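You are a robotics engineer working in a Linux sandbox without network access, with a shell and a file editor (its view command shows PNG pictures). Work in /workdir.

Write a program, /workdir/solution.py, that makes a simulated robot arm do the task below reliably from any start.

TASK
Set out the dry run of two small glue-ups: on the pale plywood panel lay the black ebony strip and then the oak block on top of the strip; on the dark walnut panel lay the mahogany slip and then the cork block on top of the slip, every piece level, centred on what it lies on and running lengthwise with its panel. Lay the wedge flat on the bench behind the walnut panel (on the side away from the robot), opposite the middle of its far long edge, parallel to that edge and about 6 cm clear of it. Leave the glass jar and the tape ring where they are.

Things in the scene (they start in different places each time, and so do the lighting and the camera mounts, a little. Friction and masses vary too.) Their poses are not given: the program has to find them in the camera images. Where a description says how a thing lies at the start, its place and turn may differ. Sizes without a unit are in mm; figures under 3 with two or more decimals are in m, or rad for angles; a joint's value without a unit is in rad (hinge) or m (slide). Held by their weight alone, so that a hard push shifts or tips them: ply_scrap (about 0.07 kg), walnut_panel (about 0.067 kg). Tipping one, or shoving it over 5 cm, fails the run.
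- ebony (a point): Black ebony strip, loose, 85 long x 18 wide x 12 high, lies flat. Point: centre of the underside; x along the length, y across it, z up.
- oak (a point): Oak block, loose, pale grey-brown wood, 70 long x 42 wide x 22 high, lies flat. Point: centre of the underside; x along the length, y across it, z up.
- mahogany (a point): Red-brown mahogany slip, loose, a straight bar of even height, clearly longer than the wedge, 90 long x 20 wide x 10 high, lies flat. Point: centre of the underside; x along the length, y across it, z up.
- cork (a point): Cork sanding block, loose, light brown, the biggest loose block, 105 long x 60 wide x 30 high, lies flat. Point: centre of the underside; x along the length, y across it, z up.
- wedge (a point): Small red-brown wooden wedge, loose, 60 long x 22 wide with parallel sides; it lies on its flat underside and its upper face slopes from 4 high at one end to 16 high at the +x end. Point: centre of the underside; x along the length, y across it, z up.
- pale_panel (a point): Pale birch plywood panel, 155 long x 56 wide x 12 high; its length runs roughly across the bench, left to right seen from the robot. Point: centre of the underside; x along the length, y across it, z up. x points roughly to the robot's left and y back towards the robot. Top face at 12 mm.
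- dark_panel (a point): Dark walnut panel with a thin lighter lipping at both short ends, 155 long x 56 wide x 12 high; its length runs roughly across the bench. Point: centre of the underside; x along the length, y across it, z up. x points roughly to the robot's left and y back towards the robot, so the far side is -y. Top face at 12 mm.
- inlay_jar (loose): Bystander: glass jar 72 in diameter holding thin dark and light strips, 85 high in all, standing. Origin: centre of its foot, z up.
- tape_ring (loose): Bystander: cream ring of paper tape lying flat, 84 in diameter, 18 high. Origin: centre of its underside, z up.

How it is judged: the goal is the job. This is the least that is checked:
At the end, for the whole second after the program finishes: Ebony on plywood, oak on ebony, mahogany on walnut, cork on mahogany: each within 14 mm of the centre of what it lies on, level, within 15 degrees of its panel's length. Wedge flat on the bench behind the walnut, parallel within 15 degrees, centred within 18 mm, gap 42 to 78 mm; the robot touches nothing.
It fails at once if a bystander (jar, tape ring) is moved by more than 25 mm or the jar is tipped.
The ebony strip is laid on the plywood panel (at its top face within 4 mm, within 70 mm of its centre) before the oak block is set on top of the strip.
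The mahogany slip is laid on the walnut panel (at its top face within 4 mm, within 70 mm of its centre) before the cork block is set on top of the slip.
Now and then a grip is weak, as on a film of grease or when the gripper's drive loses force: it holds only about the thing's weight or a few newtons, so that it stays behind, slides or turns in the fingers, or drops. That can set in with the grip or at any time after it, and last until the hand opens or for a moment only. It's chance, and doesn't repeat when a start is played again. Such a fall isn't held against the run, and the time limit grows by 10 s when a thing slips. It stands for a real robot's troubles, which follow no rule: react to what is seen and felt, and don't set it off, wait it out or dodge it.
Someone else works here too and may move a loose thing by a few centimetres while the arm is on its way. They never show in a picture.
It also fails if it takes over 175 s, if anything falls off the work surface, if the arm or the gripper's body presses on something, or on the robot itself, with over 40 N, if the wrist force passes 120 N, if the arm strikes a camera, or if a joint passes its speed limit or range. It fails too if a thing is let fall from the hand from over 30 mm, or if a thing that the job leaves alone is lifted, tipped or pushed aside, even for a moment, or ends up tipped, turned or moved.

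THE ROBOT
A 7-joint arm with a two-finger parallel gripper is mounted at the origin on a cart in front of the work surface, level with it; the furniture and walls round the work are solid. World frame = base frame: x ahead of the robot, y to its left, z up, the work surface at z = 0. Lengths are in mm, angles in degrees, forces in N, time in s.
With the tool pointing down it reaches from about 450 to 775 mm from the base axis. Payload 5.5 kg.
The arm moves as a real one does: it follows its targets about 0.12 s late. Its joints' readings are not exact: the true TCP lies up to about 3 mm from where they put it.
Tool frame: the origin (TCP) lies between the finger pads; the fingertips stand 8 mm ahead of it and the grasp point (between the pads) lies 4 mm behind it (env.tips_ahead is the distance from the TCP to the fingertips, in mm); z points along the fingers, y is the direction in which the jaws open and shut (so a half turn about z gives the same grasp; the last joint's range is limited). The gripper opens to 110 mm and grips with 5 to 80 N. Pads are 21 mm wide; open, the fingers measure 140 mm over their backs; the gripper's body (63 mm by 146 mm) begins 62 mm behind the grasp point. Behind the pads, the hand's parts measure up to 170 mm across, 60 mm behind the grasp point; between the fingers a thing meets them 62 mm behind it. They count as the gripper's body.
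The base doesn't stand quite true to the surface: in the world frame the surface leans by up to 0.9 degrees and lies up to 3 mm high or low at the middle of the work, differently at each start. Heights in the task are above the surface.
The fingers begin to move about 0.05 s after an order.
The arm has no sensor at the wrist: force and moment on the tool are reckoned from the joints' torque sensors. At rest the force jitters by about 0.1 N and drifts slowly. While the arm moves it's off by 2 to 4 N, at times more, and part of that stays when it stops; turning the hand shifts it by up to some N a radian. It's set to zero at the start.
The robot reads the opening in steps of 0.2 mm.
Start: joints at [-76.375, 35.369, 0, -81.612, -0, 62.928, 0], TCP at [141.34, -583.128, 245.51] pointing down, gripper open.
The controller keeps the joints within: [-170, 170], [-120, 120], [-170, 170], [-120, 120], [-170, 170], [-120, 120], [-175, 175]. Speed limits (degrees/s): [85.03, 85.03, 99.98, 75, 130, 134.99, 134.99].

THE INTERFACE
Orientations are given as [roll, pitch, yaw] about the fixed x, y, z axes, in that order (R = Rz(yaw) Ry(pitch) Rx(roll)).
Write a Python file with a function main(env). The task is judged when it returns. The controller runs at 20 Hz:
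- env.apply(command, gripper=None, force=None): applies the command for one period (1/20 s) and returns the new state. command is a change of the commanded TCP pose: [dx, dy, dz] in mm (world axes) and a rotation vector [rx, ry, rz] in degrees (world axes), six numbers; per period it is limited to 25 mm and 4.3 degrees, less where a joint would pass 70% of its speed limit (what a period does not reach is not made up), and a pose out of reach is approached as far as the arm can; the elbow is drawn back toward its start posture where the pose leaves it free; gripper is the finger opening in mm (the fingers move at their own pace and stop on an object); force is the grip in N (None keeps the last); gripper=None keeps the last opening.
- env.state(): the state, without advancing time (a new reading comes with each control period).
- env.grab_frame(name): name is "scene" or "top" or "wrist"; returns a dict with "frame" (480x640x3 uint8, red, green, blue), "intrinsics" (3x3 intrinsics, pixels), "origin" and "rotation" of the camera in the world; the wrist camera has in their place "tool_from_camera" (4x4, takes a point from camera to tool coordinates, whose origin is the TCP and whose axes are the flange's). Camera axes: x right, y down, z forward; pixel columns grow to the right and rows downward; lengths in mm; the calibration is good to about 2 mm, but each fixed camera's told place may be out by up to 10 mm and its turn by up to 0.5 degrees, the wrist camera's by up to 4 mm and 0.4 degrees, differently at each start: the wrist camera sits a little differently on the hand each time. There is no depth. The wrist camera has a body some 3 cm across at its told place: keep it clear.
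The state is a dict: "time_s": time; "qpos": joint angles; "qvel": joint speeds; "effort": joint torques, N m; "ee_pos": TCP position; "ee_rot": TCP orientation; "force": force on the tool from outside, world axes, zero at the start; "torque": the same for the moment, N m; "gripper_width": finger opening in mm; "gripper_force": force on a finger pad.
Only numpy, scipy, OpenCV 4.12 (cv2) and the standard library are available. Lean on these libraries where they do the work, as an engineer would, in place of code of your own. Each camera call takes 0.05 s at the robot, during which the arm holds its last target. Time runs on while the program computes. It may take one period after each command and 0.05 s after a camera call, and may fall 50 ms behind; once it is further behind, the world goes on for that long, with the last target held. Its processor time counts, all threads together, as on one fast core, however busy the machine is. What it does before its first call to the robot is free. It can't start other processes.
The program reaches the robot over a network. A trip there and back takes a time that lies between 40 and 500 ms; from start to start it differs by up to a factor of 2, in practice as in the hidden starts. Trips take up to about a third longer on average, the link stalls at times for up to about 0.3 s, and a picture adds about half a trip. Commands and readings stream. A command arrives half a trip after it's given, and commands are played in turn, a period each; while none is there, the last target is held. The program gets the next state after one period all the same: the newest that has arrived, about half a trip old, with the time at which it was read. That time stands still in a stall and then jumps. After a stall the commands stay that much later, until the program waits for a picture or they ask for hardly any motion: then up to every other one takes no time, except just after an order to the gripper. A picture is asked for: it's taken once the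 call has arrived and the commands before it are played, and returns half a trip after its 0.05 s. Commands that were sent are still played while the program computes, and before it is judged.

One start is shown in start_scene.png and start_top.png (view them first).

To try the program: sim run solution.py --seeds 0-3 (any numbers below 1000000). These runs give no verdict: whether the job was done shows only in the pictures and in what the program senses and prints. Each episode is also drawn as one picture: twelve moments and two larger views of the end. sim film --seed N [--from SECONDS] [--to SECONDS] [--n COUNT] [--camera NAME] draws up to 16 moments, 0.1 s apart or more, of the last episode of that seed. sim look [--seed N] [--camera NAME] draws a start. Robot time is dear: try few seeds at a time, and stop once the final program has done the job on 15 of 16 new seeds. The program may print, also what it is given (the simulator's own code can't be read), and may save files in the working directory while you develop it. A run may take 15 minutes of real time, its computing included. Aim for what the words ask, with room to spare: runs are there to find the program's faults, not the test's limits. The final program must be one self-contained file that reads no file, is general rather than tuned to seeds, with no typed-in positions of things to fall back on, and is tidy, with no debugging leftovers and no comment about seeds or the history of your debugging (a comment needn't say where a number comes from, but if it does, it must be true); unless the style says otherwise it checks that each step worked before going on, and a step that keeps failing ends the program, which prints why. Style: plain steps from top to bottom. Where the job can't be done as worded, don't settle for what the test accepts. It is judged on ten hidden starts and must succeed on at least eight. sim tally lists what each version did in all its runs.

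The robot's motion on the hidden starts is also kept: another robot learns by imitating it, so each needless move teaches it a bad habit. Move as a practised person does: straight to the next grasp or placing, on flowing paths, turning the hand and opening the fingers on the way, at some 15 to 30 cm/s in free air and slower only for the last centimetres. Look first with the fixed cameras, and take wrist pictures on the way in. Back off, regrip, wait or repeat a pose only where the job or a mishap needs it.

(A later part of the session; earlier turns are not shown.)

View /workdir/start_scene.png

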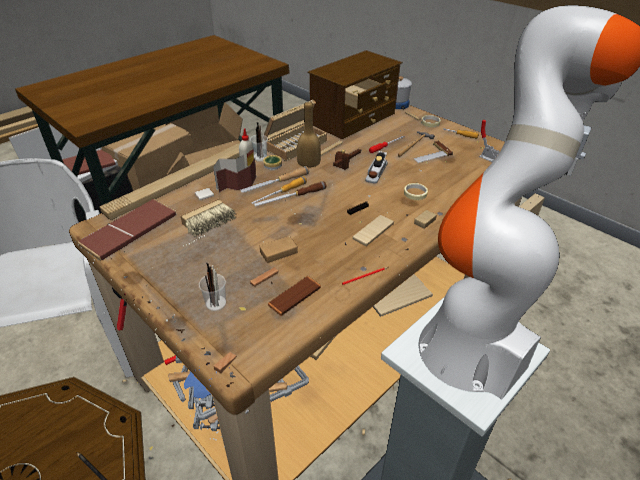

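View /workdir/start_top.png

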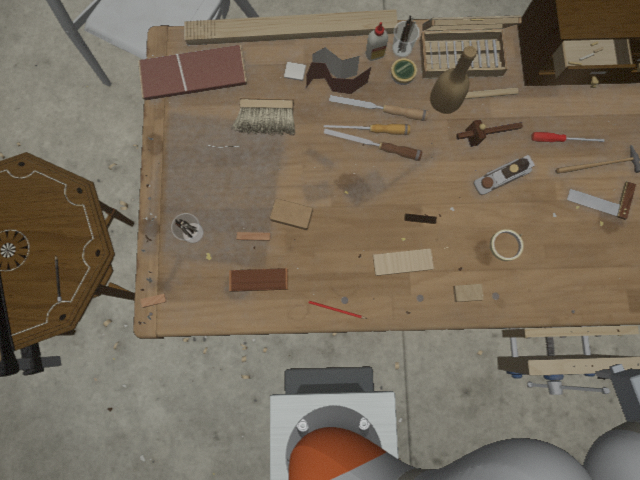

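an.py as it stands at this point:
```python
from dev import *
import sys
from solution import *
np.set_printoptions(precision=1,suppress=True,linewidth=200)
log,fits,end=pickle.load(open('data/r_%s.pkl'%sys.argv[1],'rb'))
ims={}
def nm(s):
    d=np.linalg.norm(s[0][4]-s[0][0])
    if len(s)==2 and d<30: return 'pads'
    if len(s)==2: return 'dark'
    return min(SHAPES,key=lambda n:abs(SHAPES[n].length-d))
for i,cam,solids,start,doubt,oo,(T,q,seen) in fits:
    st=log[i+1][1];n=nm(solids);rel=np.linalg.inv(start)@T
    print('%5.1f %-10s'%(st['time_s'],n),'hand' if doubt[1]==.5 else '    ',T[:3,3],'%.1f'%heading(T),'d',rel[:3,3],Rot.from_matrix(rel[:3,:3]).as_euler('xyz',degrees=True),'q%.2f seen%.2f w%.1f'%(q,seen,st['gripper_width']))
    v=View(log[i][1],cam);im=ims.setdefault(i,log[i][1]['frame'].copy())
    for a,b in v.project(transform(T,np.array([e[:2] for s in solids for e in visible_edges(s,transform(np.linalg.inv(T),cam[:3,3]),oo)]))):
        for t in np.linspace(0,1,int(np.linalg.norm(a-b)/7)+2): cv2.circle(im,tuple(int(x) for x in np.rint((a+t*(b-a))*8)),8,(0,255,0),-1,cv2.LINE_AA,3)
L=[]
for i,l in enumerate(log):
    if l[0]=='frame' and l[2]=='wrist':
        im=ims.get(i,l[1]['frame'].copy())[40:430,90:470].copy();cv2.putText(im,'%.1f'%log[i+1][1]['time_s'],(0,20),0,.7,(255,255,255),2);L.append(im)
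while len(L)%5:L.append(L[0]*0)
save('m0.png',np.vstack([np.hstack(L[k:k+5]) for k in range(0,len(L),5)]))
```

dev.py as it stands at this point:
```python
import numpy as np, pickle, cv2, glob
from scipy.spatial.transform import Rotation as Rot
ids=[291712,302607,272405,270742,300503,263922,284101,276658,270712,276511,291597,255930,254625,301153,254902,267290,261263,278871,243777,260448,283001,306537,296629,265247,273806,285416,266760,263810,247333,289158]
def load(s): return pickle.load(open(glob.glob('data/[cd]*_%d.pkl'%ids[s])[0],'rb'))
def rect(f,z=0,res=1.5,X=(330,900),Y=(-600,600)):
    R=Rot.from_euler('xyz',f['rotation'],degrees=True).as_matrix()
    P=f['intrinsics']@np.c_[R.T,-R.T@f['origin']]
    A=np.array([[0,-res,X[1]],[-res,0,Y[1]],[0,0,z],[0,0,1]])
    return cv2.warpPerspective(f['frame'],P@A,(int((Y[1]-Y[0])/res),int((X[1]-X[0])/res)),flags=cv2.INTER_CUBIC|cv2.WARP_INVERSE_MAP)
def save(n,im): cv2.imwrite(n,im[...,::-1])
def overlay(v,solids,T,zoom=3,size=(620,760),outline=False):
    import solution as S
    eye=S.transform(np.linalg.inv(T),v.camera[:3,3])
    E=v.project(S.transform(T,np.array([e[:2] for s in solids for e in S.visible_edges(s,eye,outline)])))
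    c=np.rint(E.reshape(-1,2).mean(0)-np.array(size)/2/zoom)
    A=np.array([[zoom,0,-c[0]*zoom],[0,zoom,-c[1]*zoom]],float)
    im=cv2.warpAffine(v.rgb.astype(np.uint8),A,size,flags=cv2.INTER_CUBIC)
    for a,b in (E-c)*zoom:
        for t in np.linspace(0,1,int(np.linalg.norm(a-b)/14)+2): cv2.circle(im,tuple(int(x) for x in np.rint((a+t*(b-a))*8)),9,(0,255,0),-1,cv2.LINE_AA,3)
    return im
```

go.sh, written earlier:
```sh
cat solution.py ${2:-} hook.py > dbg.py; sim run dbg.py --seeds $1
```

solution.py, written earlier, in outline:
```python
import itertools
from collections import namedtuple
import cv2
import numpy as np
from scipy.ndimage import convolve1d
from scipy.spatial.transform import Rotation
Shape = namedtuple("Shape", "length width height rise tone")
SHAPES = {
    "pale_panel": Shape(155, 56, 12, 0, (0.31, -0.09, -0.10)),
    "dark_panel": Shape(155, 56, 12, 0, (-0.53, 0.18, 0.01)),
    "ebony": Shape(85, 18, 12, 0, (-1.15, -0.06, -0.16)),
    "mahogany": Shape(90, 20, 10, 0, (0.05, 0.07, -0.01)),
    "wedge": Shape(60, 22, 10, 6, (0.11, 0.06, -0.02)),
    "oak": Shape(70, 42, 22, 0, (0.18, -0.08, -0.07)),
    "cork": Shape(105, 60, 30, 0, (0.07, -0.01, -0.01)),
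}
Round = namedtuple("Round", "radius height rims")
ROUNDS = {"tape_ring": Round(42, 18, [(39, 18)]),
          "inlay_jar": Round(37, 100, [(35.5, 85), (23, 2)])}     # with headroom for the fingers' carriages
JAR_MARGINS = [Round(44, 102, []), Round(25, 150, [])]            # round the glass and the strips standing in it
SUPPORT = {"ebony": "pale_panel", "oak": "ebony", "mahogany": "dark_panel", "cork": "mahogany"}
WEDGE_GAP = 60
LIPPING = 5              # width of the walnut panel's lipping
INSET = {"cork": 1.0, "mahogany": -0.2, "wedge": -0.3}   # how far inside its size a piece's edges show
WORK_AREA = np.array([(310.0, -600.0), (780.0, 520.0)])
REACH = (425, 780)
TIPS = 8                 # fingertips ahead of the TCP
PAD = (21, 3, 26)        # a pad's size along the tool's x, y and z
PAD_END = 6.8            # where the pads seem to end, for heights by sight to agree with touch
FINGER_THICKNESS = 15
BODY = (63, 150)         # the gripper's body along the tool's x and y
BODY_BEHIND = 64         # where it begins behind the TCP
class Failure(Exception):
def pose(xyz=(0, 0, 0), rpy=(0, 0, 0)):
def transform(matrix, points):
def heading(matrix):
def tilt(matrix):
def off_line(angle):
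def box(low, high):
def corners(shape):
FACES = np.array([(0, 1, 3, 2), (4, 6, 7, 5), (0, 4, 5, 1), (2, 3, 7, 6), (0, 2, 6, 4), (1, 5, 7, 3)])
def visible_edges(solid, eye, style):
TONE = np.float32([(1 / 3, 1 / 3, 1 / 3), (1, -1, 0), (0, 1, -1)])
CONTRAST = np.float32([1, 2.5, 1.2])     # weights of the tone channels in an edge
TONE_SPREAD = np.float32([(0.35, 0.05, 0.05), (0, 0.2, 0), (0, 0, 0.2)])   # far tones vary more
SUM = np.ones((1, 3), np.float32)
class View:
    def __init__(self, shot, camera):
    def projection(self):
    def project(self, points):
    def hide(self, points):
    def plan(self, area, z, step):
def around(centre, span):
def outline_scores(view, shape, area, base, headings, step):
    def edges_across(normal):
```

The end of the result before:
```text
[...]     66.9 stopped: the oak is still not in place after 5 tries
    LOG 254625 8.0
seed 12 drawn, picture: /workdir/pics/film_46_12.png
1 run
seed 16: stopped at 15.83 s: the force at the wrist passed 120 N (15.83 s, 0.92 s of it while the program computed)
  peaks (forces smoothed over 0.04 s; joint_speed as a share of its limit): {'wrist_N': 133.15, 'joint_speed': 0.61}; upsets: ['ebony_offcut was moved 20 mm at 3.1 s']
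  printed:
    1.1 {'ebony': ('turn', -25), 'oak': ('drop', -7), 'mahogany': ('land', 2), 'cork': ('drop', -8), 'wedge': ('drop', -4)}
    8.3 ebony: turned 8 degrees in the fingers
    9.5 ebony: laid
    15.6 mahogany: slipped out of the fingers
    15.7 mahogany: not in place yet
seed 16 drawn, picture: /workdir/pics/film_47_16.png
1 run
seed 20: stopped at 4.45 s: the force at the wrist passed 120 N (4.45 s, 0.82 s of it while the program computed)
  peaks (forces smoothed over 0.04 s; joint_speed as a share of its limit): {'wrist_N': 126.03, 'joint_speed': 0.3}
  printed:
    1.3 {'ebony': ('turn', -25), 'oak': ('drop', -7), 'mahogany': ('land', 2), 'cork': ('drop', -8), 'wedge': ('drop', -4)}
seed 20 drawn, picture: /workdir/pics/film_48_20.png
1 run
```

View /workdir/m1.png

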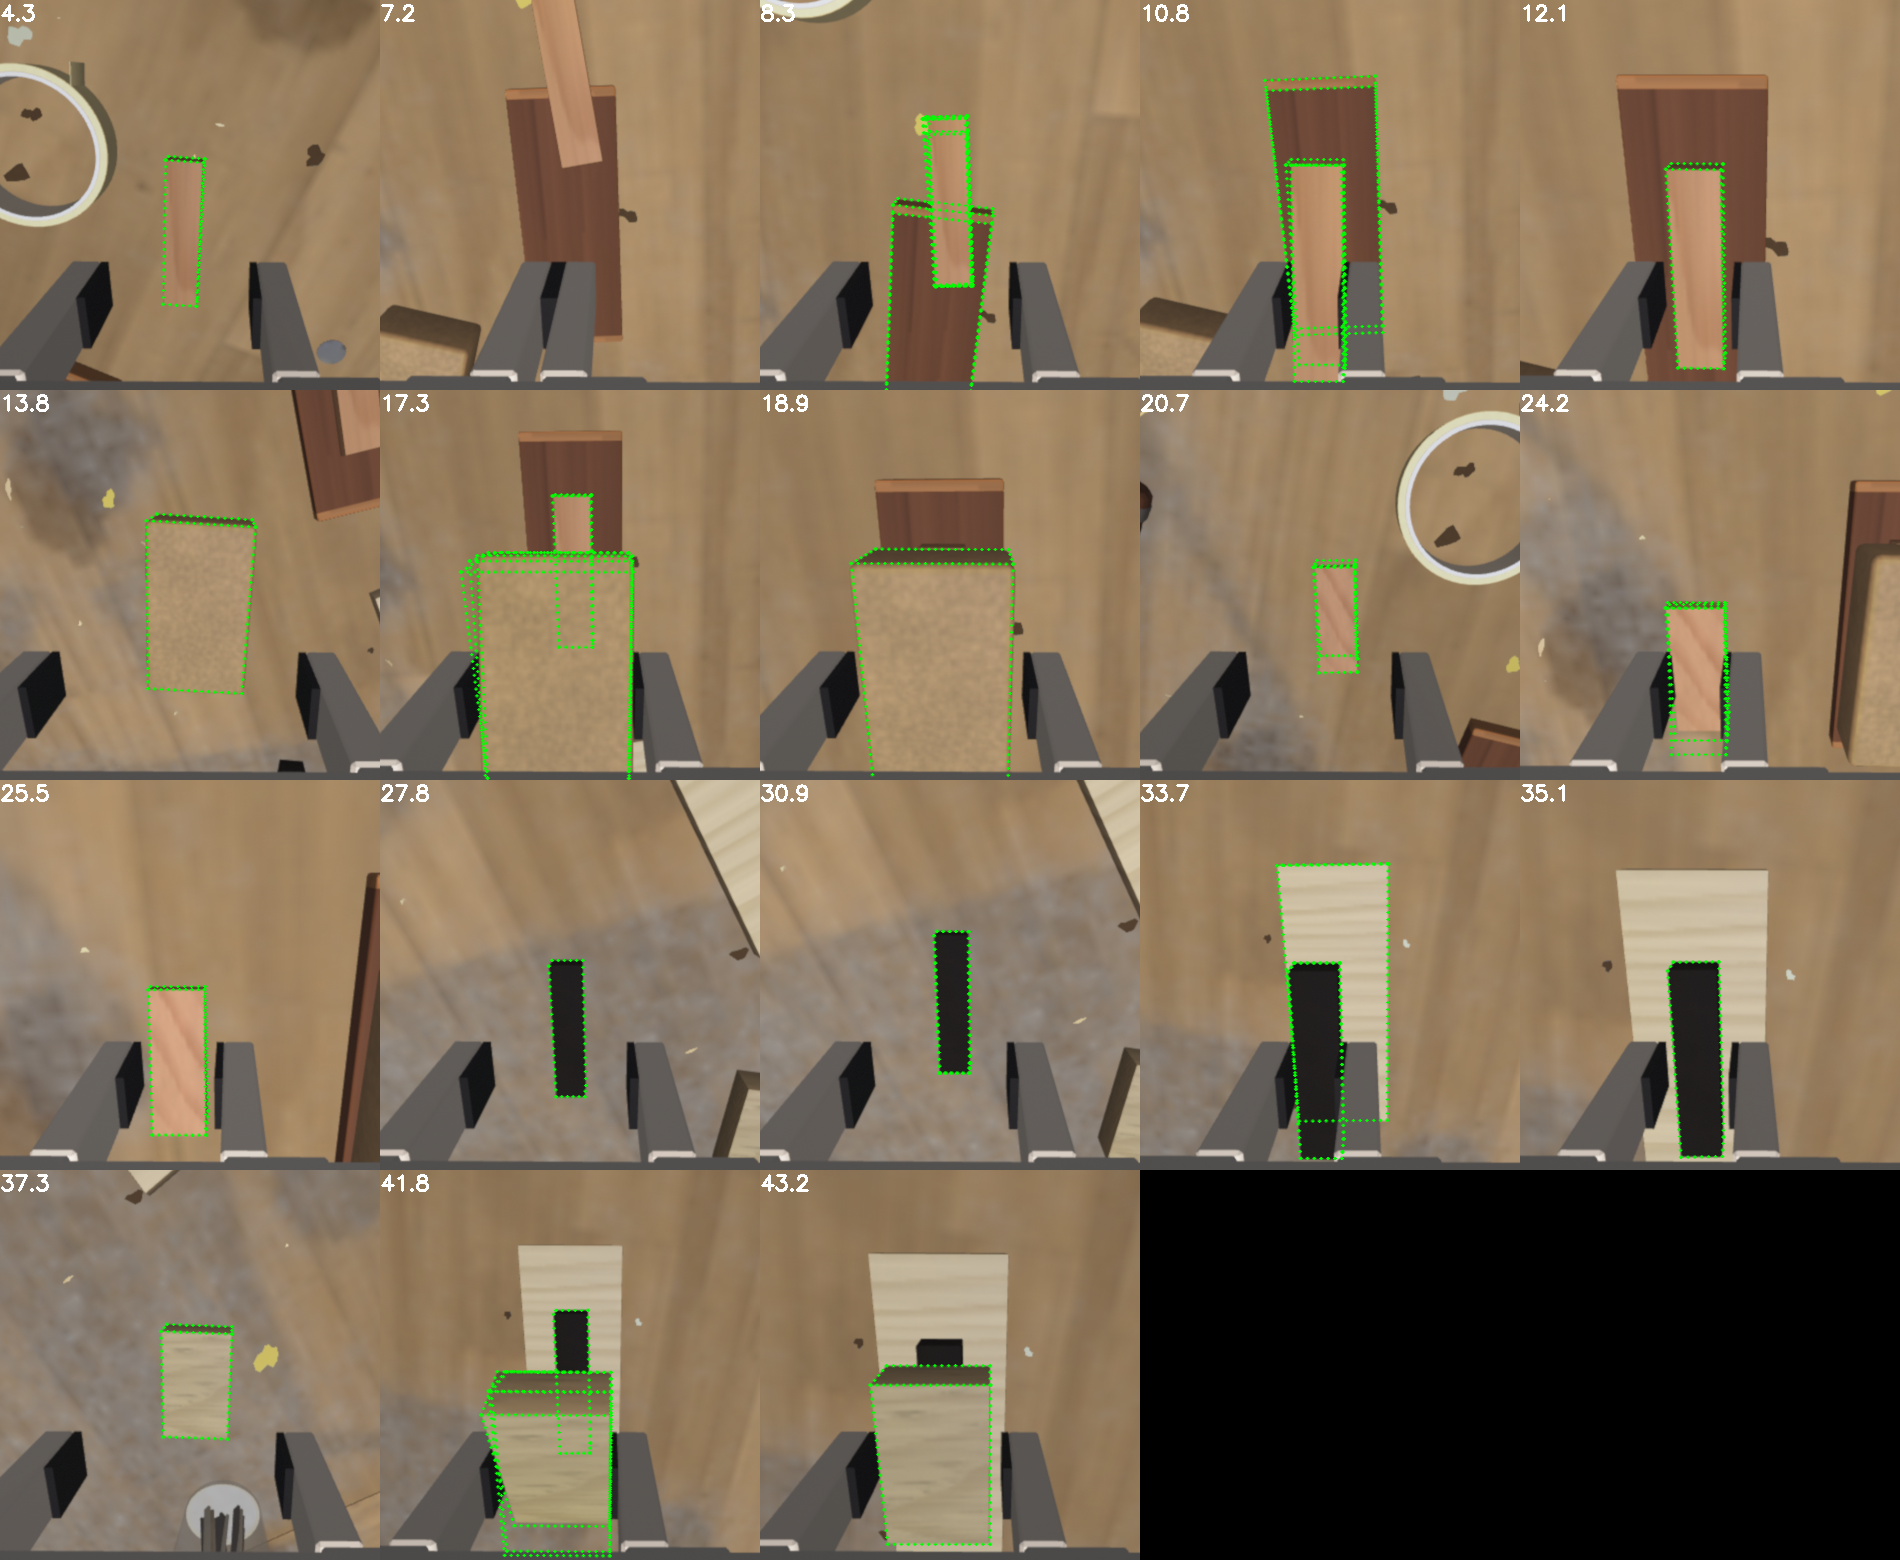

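```bash
cd /workdir; python3 an.py 254625 | awk '$1>24'; python3 - <<'E'
import cv2
m=cv2.imread('/workdir/m0.png');cv2.imwrite('/workdir/m0.png',m[390:])
E
sim film --seed 20 --from 3.9 --to 4.45 --n 4 --camera wrist
```

View /workdir/m0.png

View /workdir/pics/film_48_20.png

```text
 26.2 cork            [603.1 141.    1. ] 160.3 d [ 3.8  3.3 -0.7] [-0.   0.   0.3] q0.21 seen0.92 w98.0
 26.2 cork            [612.  150.2  11. ] 87.3 d [-0.6 -0.2 -2.7] [-0.  -0.1 -2.7] q0.42 seen0.71 w98.0
 26.2 cork            [609.6 148.9  25.5] 80.2 d [1.7 2.5 0.8] [-0.  -0.   0.2] q0.35 seen0.66 w98.0
 26.2 cork            [604.6 142.4   8.5] 159.1 d [-0.2 -1.7  1.8] [-9.6  3.6 -0.9] q0.24 seen0.90 w98.0
 26.2 cork            [622.4 149.9  10.8] 82.5 d [  6.  -10.1  -5.9] [-14.2  -7.1  -2.5] q0.57 seen0.69 w98.0
 27.5 cork            [617.7 152.3  -6.3] 80.6 d [-1.7  0.6 -8.6] [-0.  -0.1 -4.4] q0.54 seen1.00 w98.0
 27.5 cork            [618.9 150.   13. ] 80.7 d [-1.8 -0.8 -1.3] [ 0.  -0.   0.7] q0.45 seen1.00 w98.0
 27.5 cork            [618.9 149.2  14.6] 80.6 d [  1.4  -0.3 -10.7] [-0.  -0.   0.6] q0.44 seen1.00 w98.0
 27.5 cork            [627.6 149.1  15.4] 81.1 d [-2.  -9.4  8.1] [-24.1  -1.   -3.9] q0.68 seen1.00 w98.0
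 27.5 cork            [624.7 149.2  14.6] 80.7 d [ 0.4 -6.3 -2.7] [-13.1  -0.8   0.7] q0.53 seen1.00 w98.0
 27.5 oak             [656.5 110.    4.1] 80.0 d [-1.2  1.2  1.2] [-0.1  0.  -0. ] q0.62 seen1.00 w98.0
 30.6 cork            [561.9 171.4  15.5] 78.7 d [-1.8 -4.8 13.2] [-0.  -0.1 -1.3] q0.80 seen0.78 w98.0
 30.6 cork            [561.9 171.4  15.6] 78.7 d [ 3.7 -1.8  1.3] [-0.  -0.1 -1.3] q0.80 seen0.78 w98.0
 30.6 cork            [561.9 171.3  15.7] 78.7 d [ 3.4 -0.1 -9.6] [-0.  -0.1 -6.3] q0.80 seen0.78 w98.0
 31.7 cork            [559.4 171.4  14.6] 78.5 d [-6.3  1.4 13. ] [-0.1 -0.2 -1.5] q0.84 seen1.00 w98.0
 31.7 cork            [559.4 171.3  14.7] 78.5 d [-0.1  0.5  1.1] [-0.1 -0.2 -1.5] q0.84 seen1.00 w98.0
 31.7 cork            [559.4 171.3  14.8] 78.5 d [ 6.1 -0.4 -9.7] [-0.1 -0.2 -1.5] q0.84 seen1.00 w98.0
 34.0 cork       hand [537.9 170.5 100.5] 79.2 d [ 0.2 -0.3  0. ] [-0. -0. -0.] q0.72 seen0.59 w59.8
 34.0 cork       hand [538.  170.  100.2] 79.3 d [-0.3 -0.1  0.3] [-0.   2.2 -0.2] q0.78 seen0.57 w59.8
 34.0 mahogany        [535.6 147.6  14. ] 79.2 d [-0.2 -1.9  0. ] [0.  0.  0.1] q0.10 seen0.43 w59.8
 36.9 cork            [ 647.6 -217.3    5.4] 72.1 d [ 0.4 -0.1 -0. ] [-0.4 -1.8  0.2] q0.82 seen0.64 w70.9
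 39.3 mahogany        [484.9 166.3  -2.8] 76.9 d [ 4.3  1.9 -4.3] [-0.  -0.   1.9] q0.95 seen0.70 w58.1
 39.3 mahogany        [485.  165.9  -1.2] 76.9 d [  6.1   1.6 -14.7] [-0.  -0.  -3.1] q0.94 seen0.69 w58.1
 39.3 mahogany        [485.4 165.1   2.3] 76.8 d [  7.3   1.5 -22.2] [-0.  -0.  -3.2] q0.89 seen0.67 w58.1
 40.4 mahogany        [485.4 164.5   0.6] 76.9 d [ 0.3 -0.4 -0.3] [-0.1 -0.1  1.9] q0.80 seen1.00 w58.1
 40.4 mahogany        [485.4 164.4   0.7] 76.9 d [  4.7  -1.3 -12.1] [-0.1 -0.   1.9] q0.80 seen1.00 w58.1
 40.4 mahogany        [485.3 164.4   0.9] 76.9 d [ 13.4  -3.1 -23. ] [-0.1 -0.   1.9] q0.79 seen1.00 w58.1
 43.6 mahogany   hand [532.  147.4  81. ] 169.7 d [0.9 0.  0. ] [-0.  -0.  -0.1] q0.82 seen0.54 w89.8
 43.6 mahogany   hand [530.7 147.7  78.5] 169.8 d [ 2.3 -0.   2.5] [-0.  -0.2 -0.1] q0.94 seen0.57 w89.8
 43.6 dark            [531.4 149.3   2.6] 80.6 d [ 0.2 -0.5  1.1] [ 0.1 -0.   0.6] q0.90 seen0.68 w89.8
 44.9 mahogany        [533.  149.5  14.1] 81.1 d [ 0.5 -1.5 -0.5] [-0.2  0.2  0.4] q0.84 seen1.00 w100.9
 46.8 oak             [656.6 110.4   3.2] 79.7 d [-0.6 -0.8  0.3] [-0.  -0.1 -0.3] q0.89 seen1.00 w80.1
 49.9 oak        hand [489.3 -91.6  96.4] 80.9 d [-0.1 -0.1  0. ] [-0.   0.  -0.2] q0.90 seen0.55 w41.9
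 49.9 oak        hand [489.3 -91.6  96.6] 80.9 d [-0.1 -0.1 -0.2] [-0.   0.4 -0.2] q0.91 seen0.55 w41.9
 49.9 ebony           [488.8 -96.8  15.8] 80.7 d [-0.3 -0.2 -0. ] [-0. -0. -0.] q0.99 seen0.40 w41.9
 51.5 oak             [ 475.2 -136.8   -5.6] 81.3 d [ 0.2 -1.9 -8.6] [0.  0.  1.3] q0.49 seen1.00 w80.1
 51.5 oak             [ 476.5 -136.9   25.3] 81.3 d [-2.  -1.5 10.4] [ 0.  -0.   1.3] q0.54 seen1.00 w80.1
 51.5 oak             [ 481.9 -137.7   25.4] 81.3 d [ 1.1 -2.5 -0.6] [ 0.   0.  -3.7] q0.54 seen1.00 w80.1
 51.5 oak             [ 475.1 -136.8    3.9] 81.3 d [ 0.2 -1.7 -4. ] [1.4 0.1 1.3] q0.54 seen1.00 w80.1
 51.5 oak             [ 480.9 -138.5   26.9] 81.3 d [-1.4 -2.   8.9] [0.7 3.6 6.3] q0.51 seen1.00 w80.1
 54.1 oak             [ 487.  -140.8    2.9] 81.4 d [-0.2  1.4 -0.2] [-0.  -0.   1.4] q0.33 seen1.00 w80.1
 54.1 oak             [ 475.5 -140.1   19.4] 81.4 d [-1.1 -1.2  4.2] [0.  0.  1.4] q0.46 seen1.00 w80.1
 54.1 oak             [ 474.6 -148.4   45.2] 81.4 d [-1.8  3.7 19.1] [-0.   0.  -3.6] q0.59 seen1.00 w80.1
 54.1 oak             [ 483.2 -105.8   17.5] 171.9 d [2.8 2.  9.3] [-8.1 -3.7 11.9] q0.43 seen1.00 w80.1
 54.1 oak             [ 485.3 -141.5   22.1] 80.4 d [ 3.1 -6.3  4. ] [-13.   -6.8   5.4] q0.45 seen1.00 w80.1
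 55.4 oak             [488.4 -58.8   2.8] 81.1 d [ 0.4 -1.9 -0.4] [-0.   0.   1.1] q0.39 seen1.00 w80.1
 55.4 oak             [ 475.5 -143.1   36.3] 81.4 d [-2.  -1.4 21.1] [ 0.  -0.1  1.4] q0.47 seen1.00 w80.1
 55.4 oak             [486.1 -75.3  27.5] 81.0 d [-1.5  4.1  1.4] [-0. -0.  6.] q0.38 seen1.00 w80.1
 55.4 oak             [ 476.  -137.3    6.9] 81.4 d [ 1.8 -1.2 -1.2] [ 0.5 -3.4  1.4] q0.59 seen1.00 w80.1
 55.4 oak             [ 476.1 -138.2   12.4] 81.4 d [ 4.9 -0.8 -5.7] [ 0.  -3.4  1.4] q0.59 seen1.00 w80.1
 56.6 oak             [ 476.  -137.6   -6. ] 81.6 d [ 1.  -1.8 -9.1] [-0.   0.   1.6] q0.41 seen1.00 w80.1
 56.6 oak             [ 475.8 -140.5   19.6] 81.4 d [-0.  -1.7  4.4] [ 0.  -0.   1.4] q0.46 seen1.00 w80.1
 56.6 oak             [ 475.2 -146.1   47.2] 81.4 d [-0.2  2.9 21. ] [-0.  -0.  -3.6] q0.58 seen1.00 w80.1
 56.6 oak             [ 476.9 -136.6    2.1] 81.5 d [ 4.1 -2.1 -6. ] [-1.7 -5.8  1.5] q0.59 seen1.00 w80.1
 56.6 oak             [ 482.  -140.9   19.3] 82.4 d [ 1.7 -1.6  1.1] [ 3.3 -6.1  7.4] q0.48 seen1.00 w80.1
 59.2 oak             [ 475.6 -137.9   -2.9] 81.5 d [ 0.8 -1.  -6. ] [-0.   0.   1.5] q0.40 seen1.00 w80.1
 59.2 oak             [ 482.7 -141.2   19.2] 81.4 d [-1.   1.7  4.1] [-0.  -0.   1.4] q0.35 seen1.00 w80.1
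 59.2 oak             [ 474.7 -148.3   45.2] 81.5 d [-2.1  3.7 19. ] [-0.   0.  -3.5] q0.58 seen1.00 w80.1
 59.2 oak             [ 483.5 -105.7   16.8] 171.5 d [2.4 2.2 8.6] [-7.3 -2.9 11.5] q0.42 seen1.00 w80.1
 59.2 oak             [ 485.6 -141.6   22.3] 80.6 d [ 2.6 -6.6  4.2] [-13.5  -6.6   5.6] q0.45 seen1.00 w80.1
 60.5 oak             [500.2 -61.3   3.9] 81.5 d [0.8 2.5 0.8] [-0.  -0.   1.5] q0.30 seen1.00 w80.1
 60.5 oak             [ 475.9 -141.1   32.1] 81.3 d [-0.4 -1.5 16.9] [ 0.  -0.1  1.3] q0.45 seen1.00 w80.1
 60.5 oak             [486.1 -75.7  28.2] 81.4 d [-2.3  4.   2. ] [ 0.  -0.   6.4] q0.46 seen1.00 w80.1
 60.5 oak             [499.8 -63.8   8.1] 80.5 d [ 0.6  0.8 -0. ] [-2.3  5.2  0.5] q0.39 seen1.00 w80.1
 60.5 oak             [ 476.8 -138.    12.2] 81.3 d [ 4.8 -1.4 -5.9] [-1.2 -4.5  1.3] q0.59 seen1.00 w80.1
 61.8 oak             [ 476.1 -137.6   -5.8] 81.4 d [ 0.7 -1.2 -8.9] [-0.   0.   1.4] q0.41 seen1.00 w80.1
 61.8 oak             [ 475.9 -140.4   19.5] 81.3 d [-0.2 -1.2  4.3] [ 0.  -0.   1.3] q0.46 seen1.00 w80.1
 61.8 oak             [ 475.  -148.7   46.9] 81.4 d [-3.   3.6 20.7] [-0.   0.  -3.6] q0.59 seen1.00 w80.1
 61.8 oak             [ 486.  -137.6    1.1] 82.6 d [ 4.2  1.5 -7.1] [ 8.2 -5.8  2.6] q0.46 seen1.00 w80.1
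 61.8 oak             [ 485.6 -141.9   22.3] 80.4 d [ 1.8 -6.6  4.1] [-12.8  -6.5   5.4] q0.45 seen1.00 w80.1
 62.7 oak             [ 475.9 -137.6   -5.4] 81.3 d [ 0.6 -1.1 -8.5] [-0.   0.   1.3] q0.41 seen1.00 w80.1
 62.7 oak             [ 484.1 -110.    15.9] 169.6 d [0.1 2.1 0.7] [-0.  -0.   4.6] q0.38 seen1.00 w80.1
 62.7 oak             [ 474.9 -148.7   47. ] 81.4 d [-3.   3.6 20.8] [-0.   0.  -3.6] q0.59 seen1.00 w80.1
 62.7 oak             [ 486.6 -137.6    0.7] 82.6 d [ 4.3  0.9 -7.5] [ 6.5 -5.7  2.6] q0.46 seen1.00 w80.1
 62.7 oak             [ 485.6 -142.1   23.5] 80.6 d [ 1.7 -6.6  5.3] [-13.1  -6.5   5.6] q0.46 seen1.00 w80.1
 64.0 oak             [500.5 -60.8   3.3] 81.5 d [0.8 2.4 0.1] [-0.  -0.   1.5] q0.30 seen1.00 w80.1
 64.0 oak             [ 475.8 -141.4   33.1] 81.4 d [-1.2 -1.3 18. ] [ 0.  -0.1  1.4] q0.44 seen1.00 w80.1
 64.0 oak             [486.2 -73.8  26.1] 81.3 d [-1.   4.4 -0.1] [-0.  -0.   6.3] q0.38 seen1.00 w80.1
 64.0 oak             [499.9 -64.    8.6] 80.6 d [-0.1  0.9  0.5] [-2.5  5.2  0.6] q0.40 seen1.00 w80.1
 64.0 oak             [ 475.7 -141.4   35.5] 81.4 d [ 0.8 -0.8 17.4] [ 0.4 -4.6  1.4] q0.66 seen1.00 w80.1
 65.2 oak             [ 476.3 -137.4   -6.2] 81.5 d [ 0.4 -2.6 -9.4] [-0.  -0.   1.5] q0.40 seen1.00 w80.1
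 65.2 oak             [ 476.4 -137.6   16.4] 81.4 d [ 6.1 -1.7  1.2] [ 0.  -0.   1.4] q0.41 seen1.00 w80.1
 65.2 oak             [ 475.4 -144.8   29.4] 81.4 d [-0.   2.3  3.2] [-0.  -0.   6.4] q0.45 seen1.00 w80.1
 65.2 oak             [ 476.8 -136.8    4.7] 81.4 d [ 5.1 -2.2 -3.5] [-0.8 -5.6  1.4] q0.59 seen1.00 w80.1
 65.2 oak             [ 482.1 -141.5   22.6] 82.4 d [-0.7  3.5  4.4] [ 3.5 -5.8  2.4] q0.51 seen1.00 w80.1
picture: /workdir/pics/part_2_20.png
```

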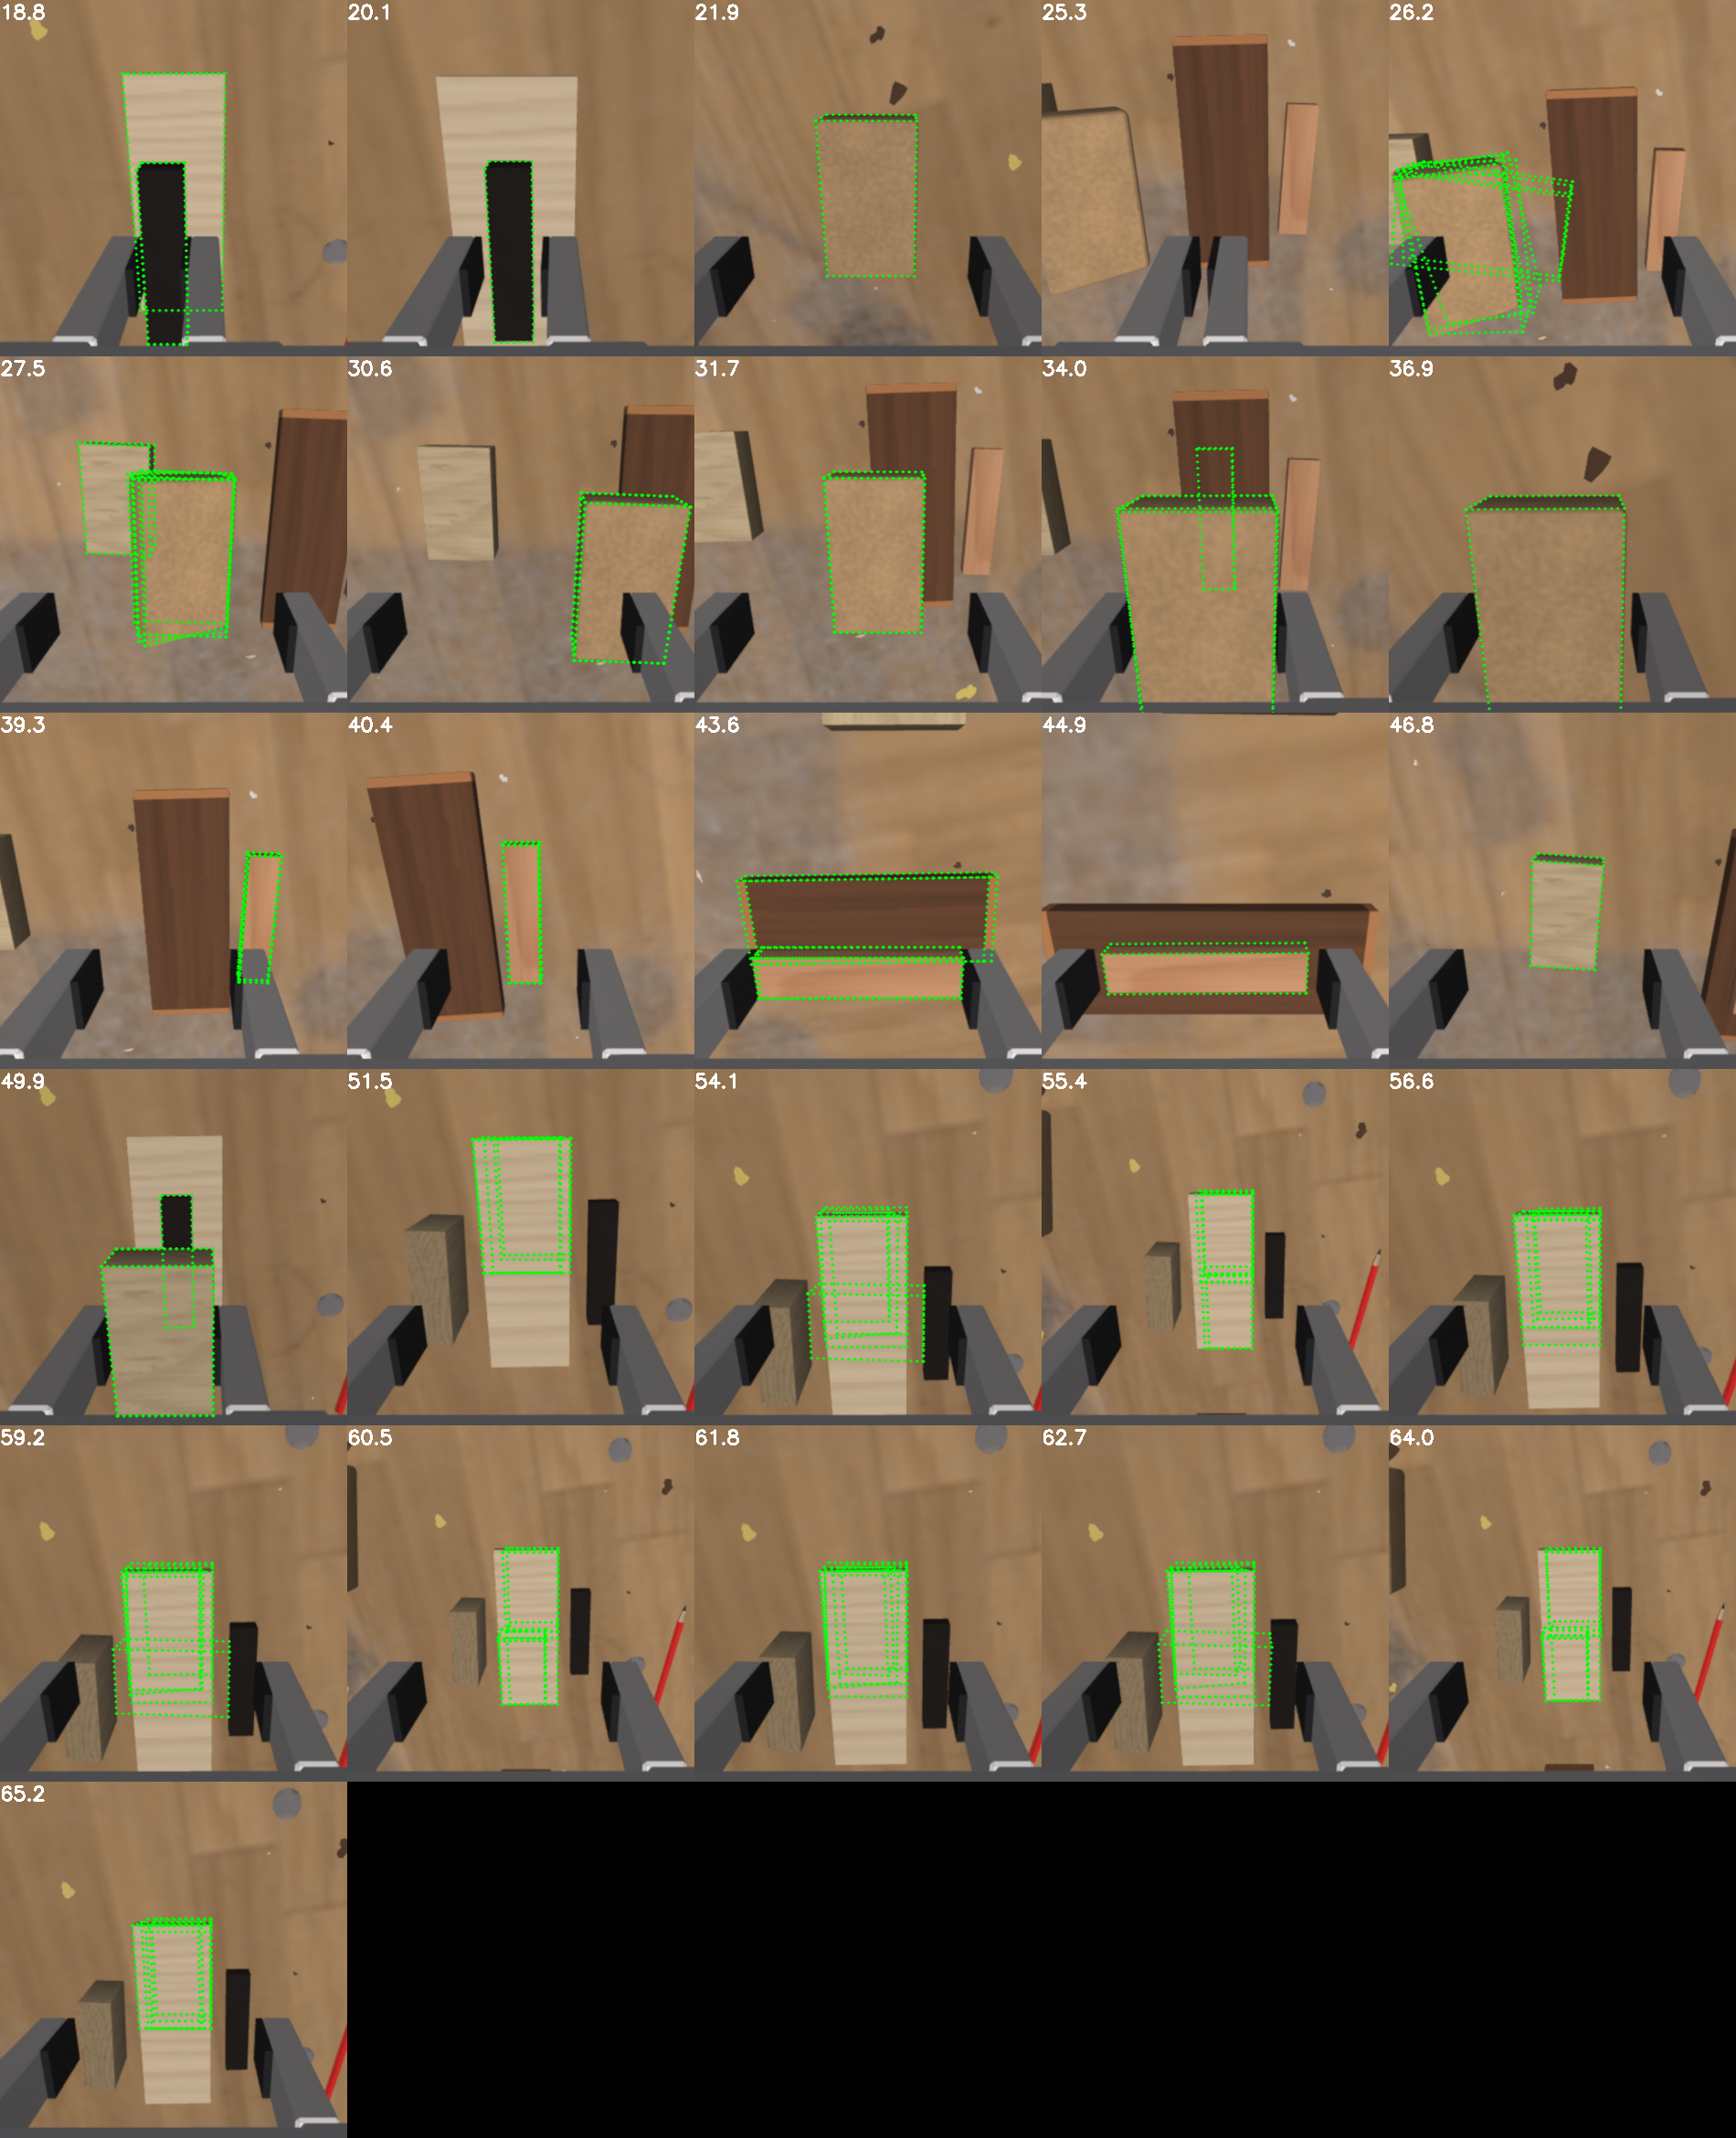

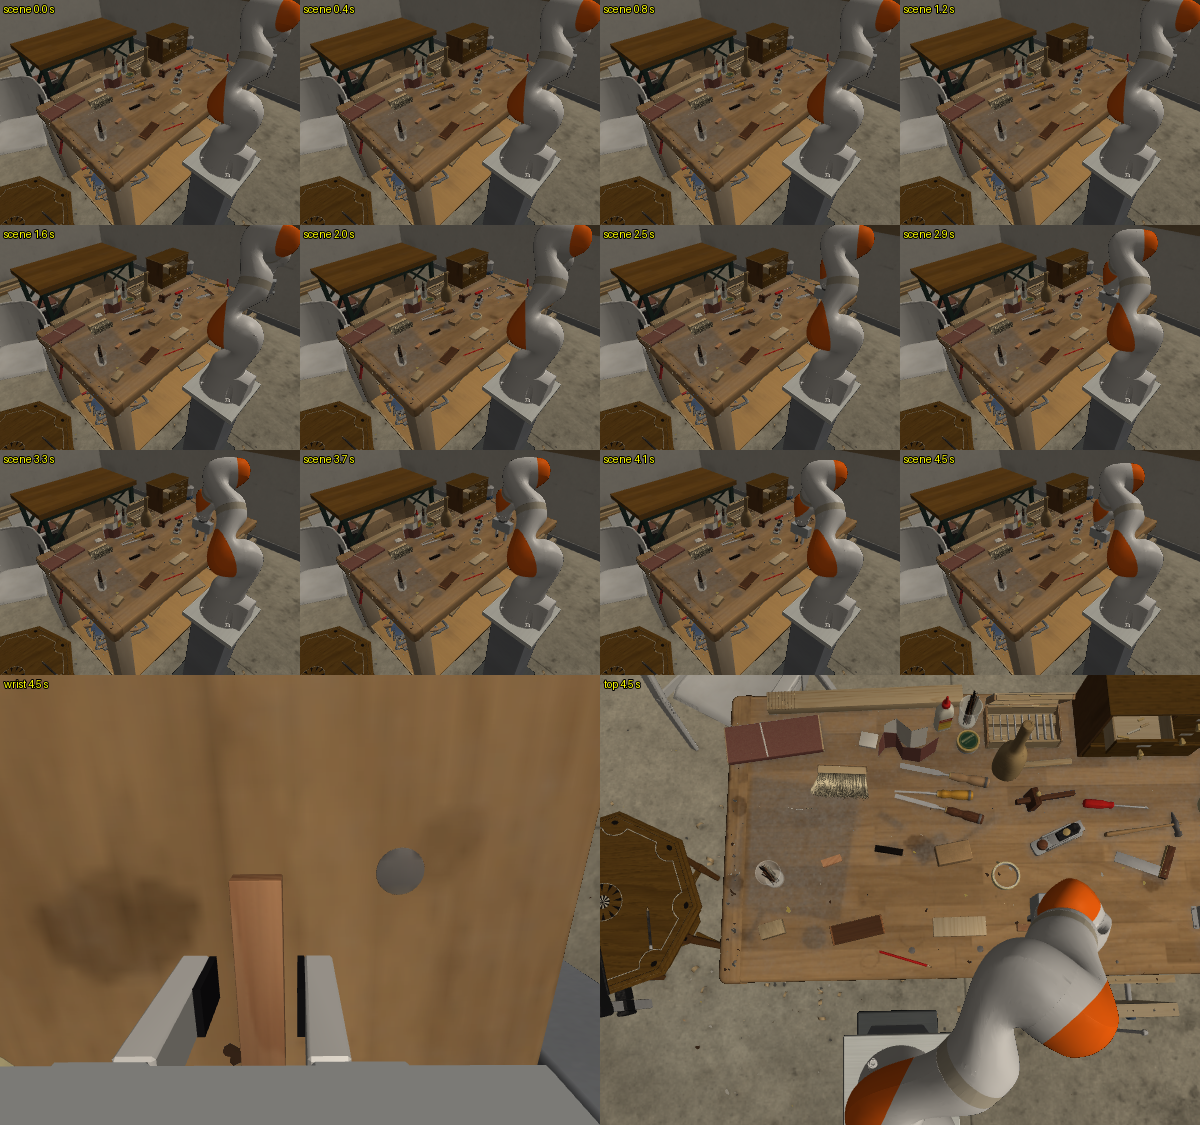

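```bash
cd /workdir; cat > one.py <<'E'

def pick_up(arm,bench,name,grasp): raise Failure('dev stop %s'%(grasp,))
E
bash go.sh 20 one.py; python3 an.py 283001; cat > t5.py <<'E'
from dev import *
from solution import *
np.set_printoptions(precision=2,suppress=True,linewidth=200)
log,fits,end=pickle.load(open('data/r_283001.pkl','rb'))
i,cam,solids,start,doubt,oo,(T,q,seen)=fits[0]
st=log[i+1][1];M,qq=calibrate_mount(log[i][1],st['gripper_width']);print(M[:3,3]-log[i][1]['tool_from_camera'][:3,3],qq,st,start)
v=View(log[i][1],cam)
save('m0.png',overlay(v,solids,T,zoom=6,outline='sharp',size=(500,1100)))
E
python3 t5.py
```

View /workdir/m0.png

```text
seed 20: ran (6.15 s, 0.78 s of it while the program computed)
  peaks (forces smoothed over 0.04 s; joint_speed as a share of its limit): {'wrist_N': 2.75, 'joint_speed': 0.3}
  printed:
    3.4 stopped: dev stop Grasp(spot=array([ 447.95317297, -395.06452847,    8.07686984,   87.7983955 ,
              0.        ]), width=20, opening=np.float64(36.010808360012696))
    LOG 283001 8.0
seed 20 drawn, picture: /workdir/pics/film_49_20.png
1 run
  3.4 mahogany        [ 448.  -395.1   -3.2] 87.8 d [ 0.  -1.  -3.2] [-0.1 -0.   2.8] q0.71 seen1.00 w58.1
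[-0.02 -0.07  0.99] 0.9678943973295513 {'time_s': 3.35, 'qpos': array([-41.89,  49.5 ,  -1.28, -84.78,   1.36,  45.73,  46.32]), 'qvel': array([ 0.01,  0.07,  0.09,  0.13, -0.15, -0.01,  0.35]), 'effort': array([ -0.57, -65.73,  -1.65,  18.6 ,  -0.6 ,   0.31,   0.02]), 'ee_pos': array([ 444.94, -411.01,   78.02]), 'ee_rot': array([-180.  ,   -0.  ,   90.01]), 'force': array([0.96, 0.21, 1.51]), 'torque': array([-0.04, -0.2 ,  0.06]), 'gripper_force': 0.0, 'gripper_width': 58.08} [[   0.09   -1.      0.    447.  ]
 [   1.      0.09    0.   -395.  ]
 [   0.      0.      1.      0.  ]
 [   0.      0.      0.      1.  ]]
```

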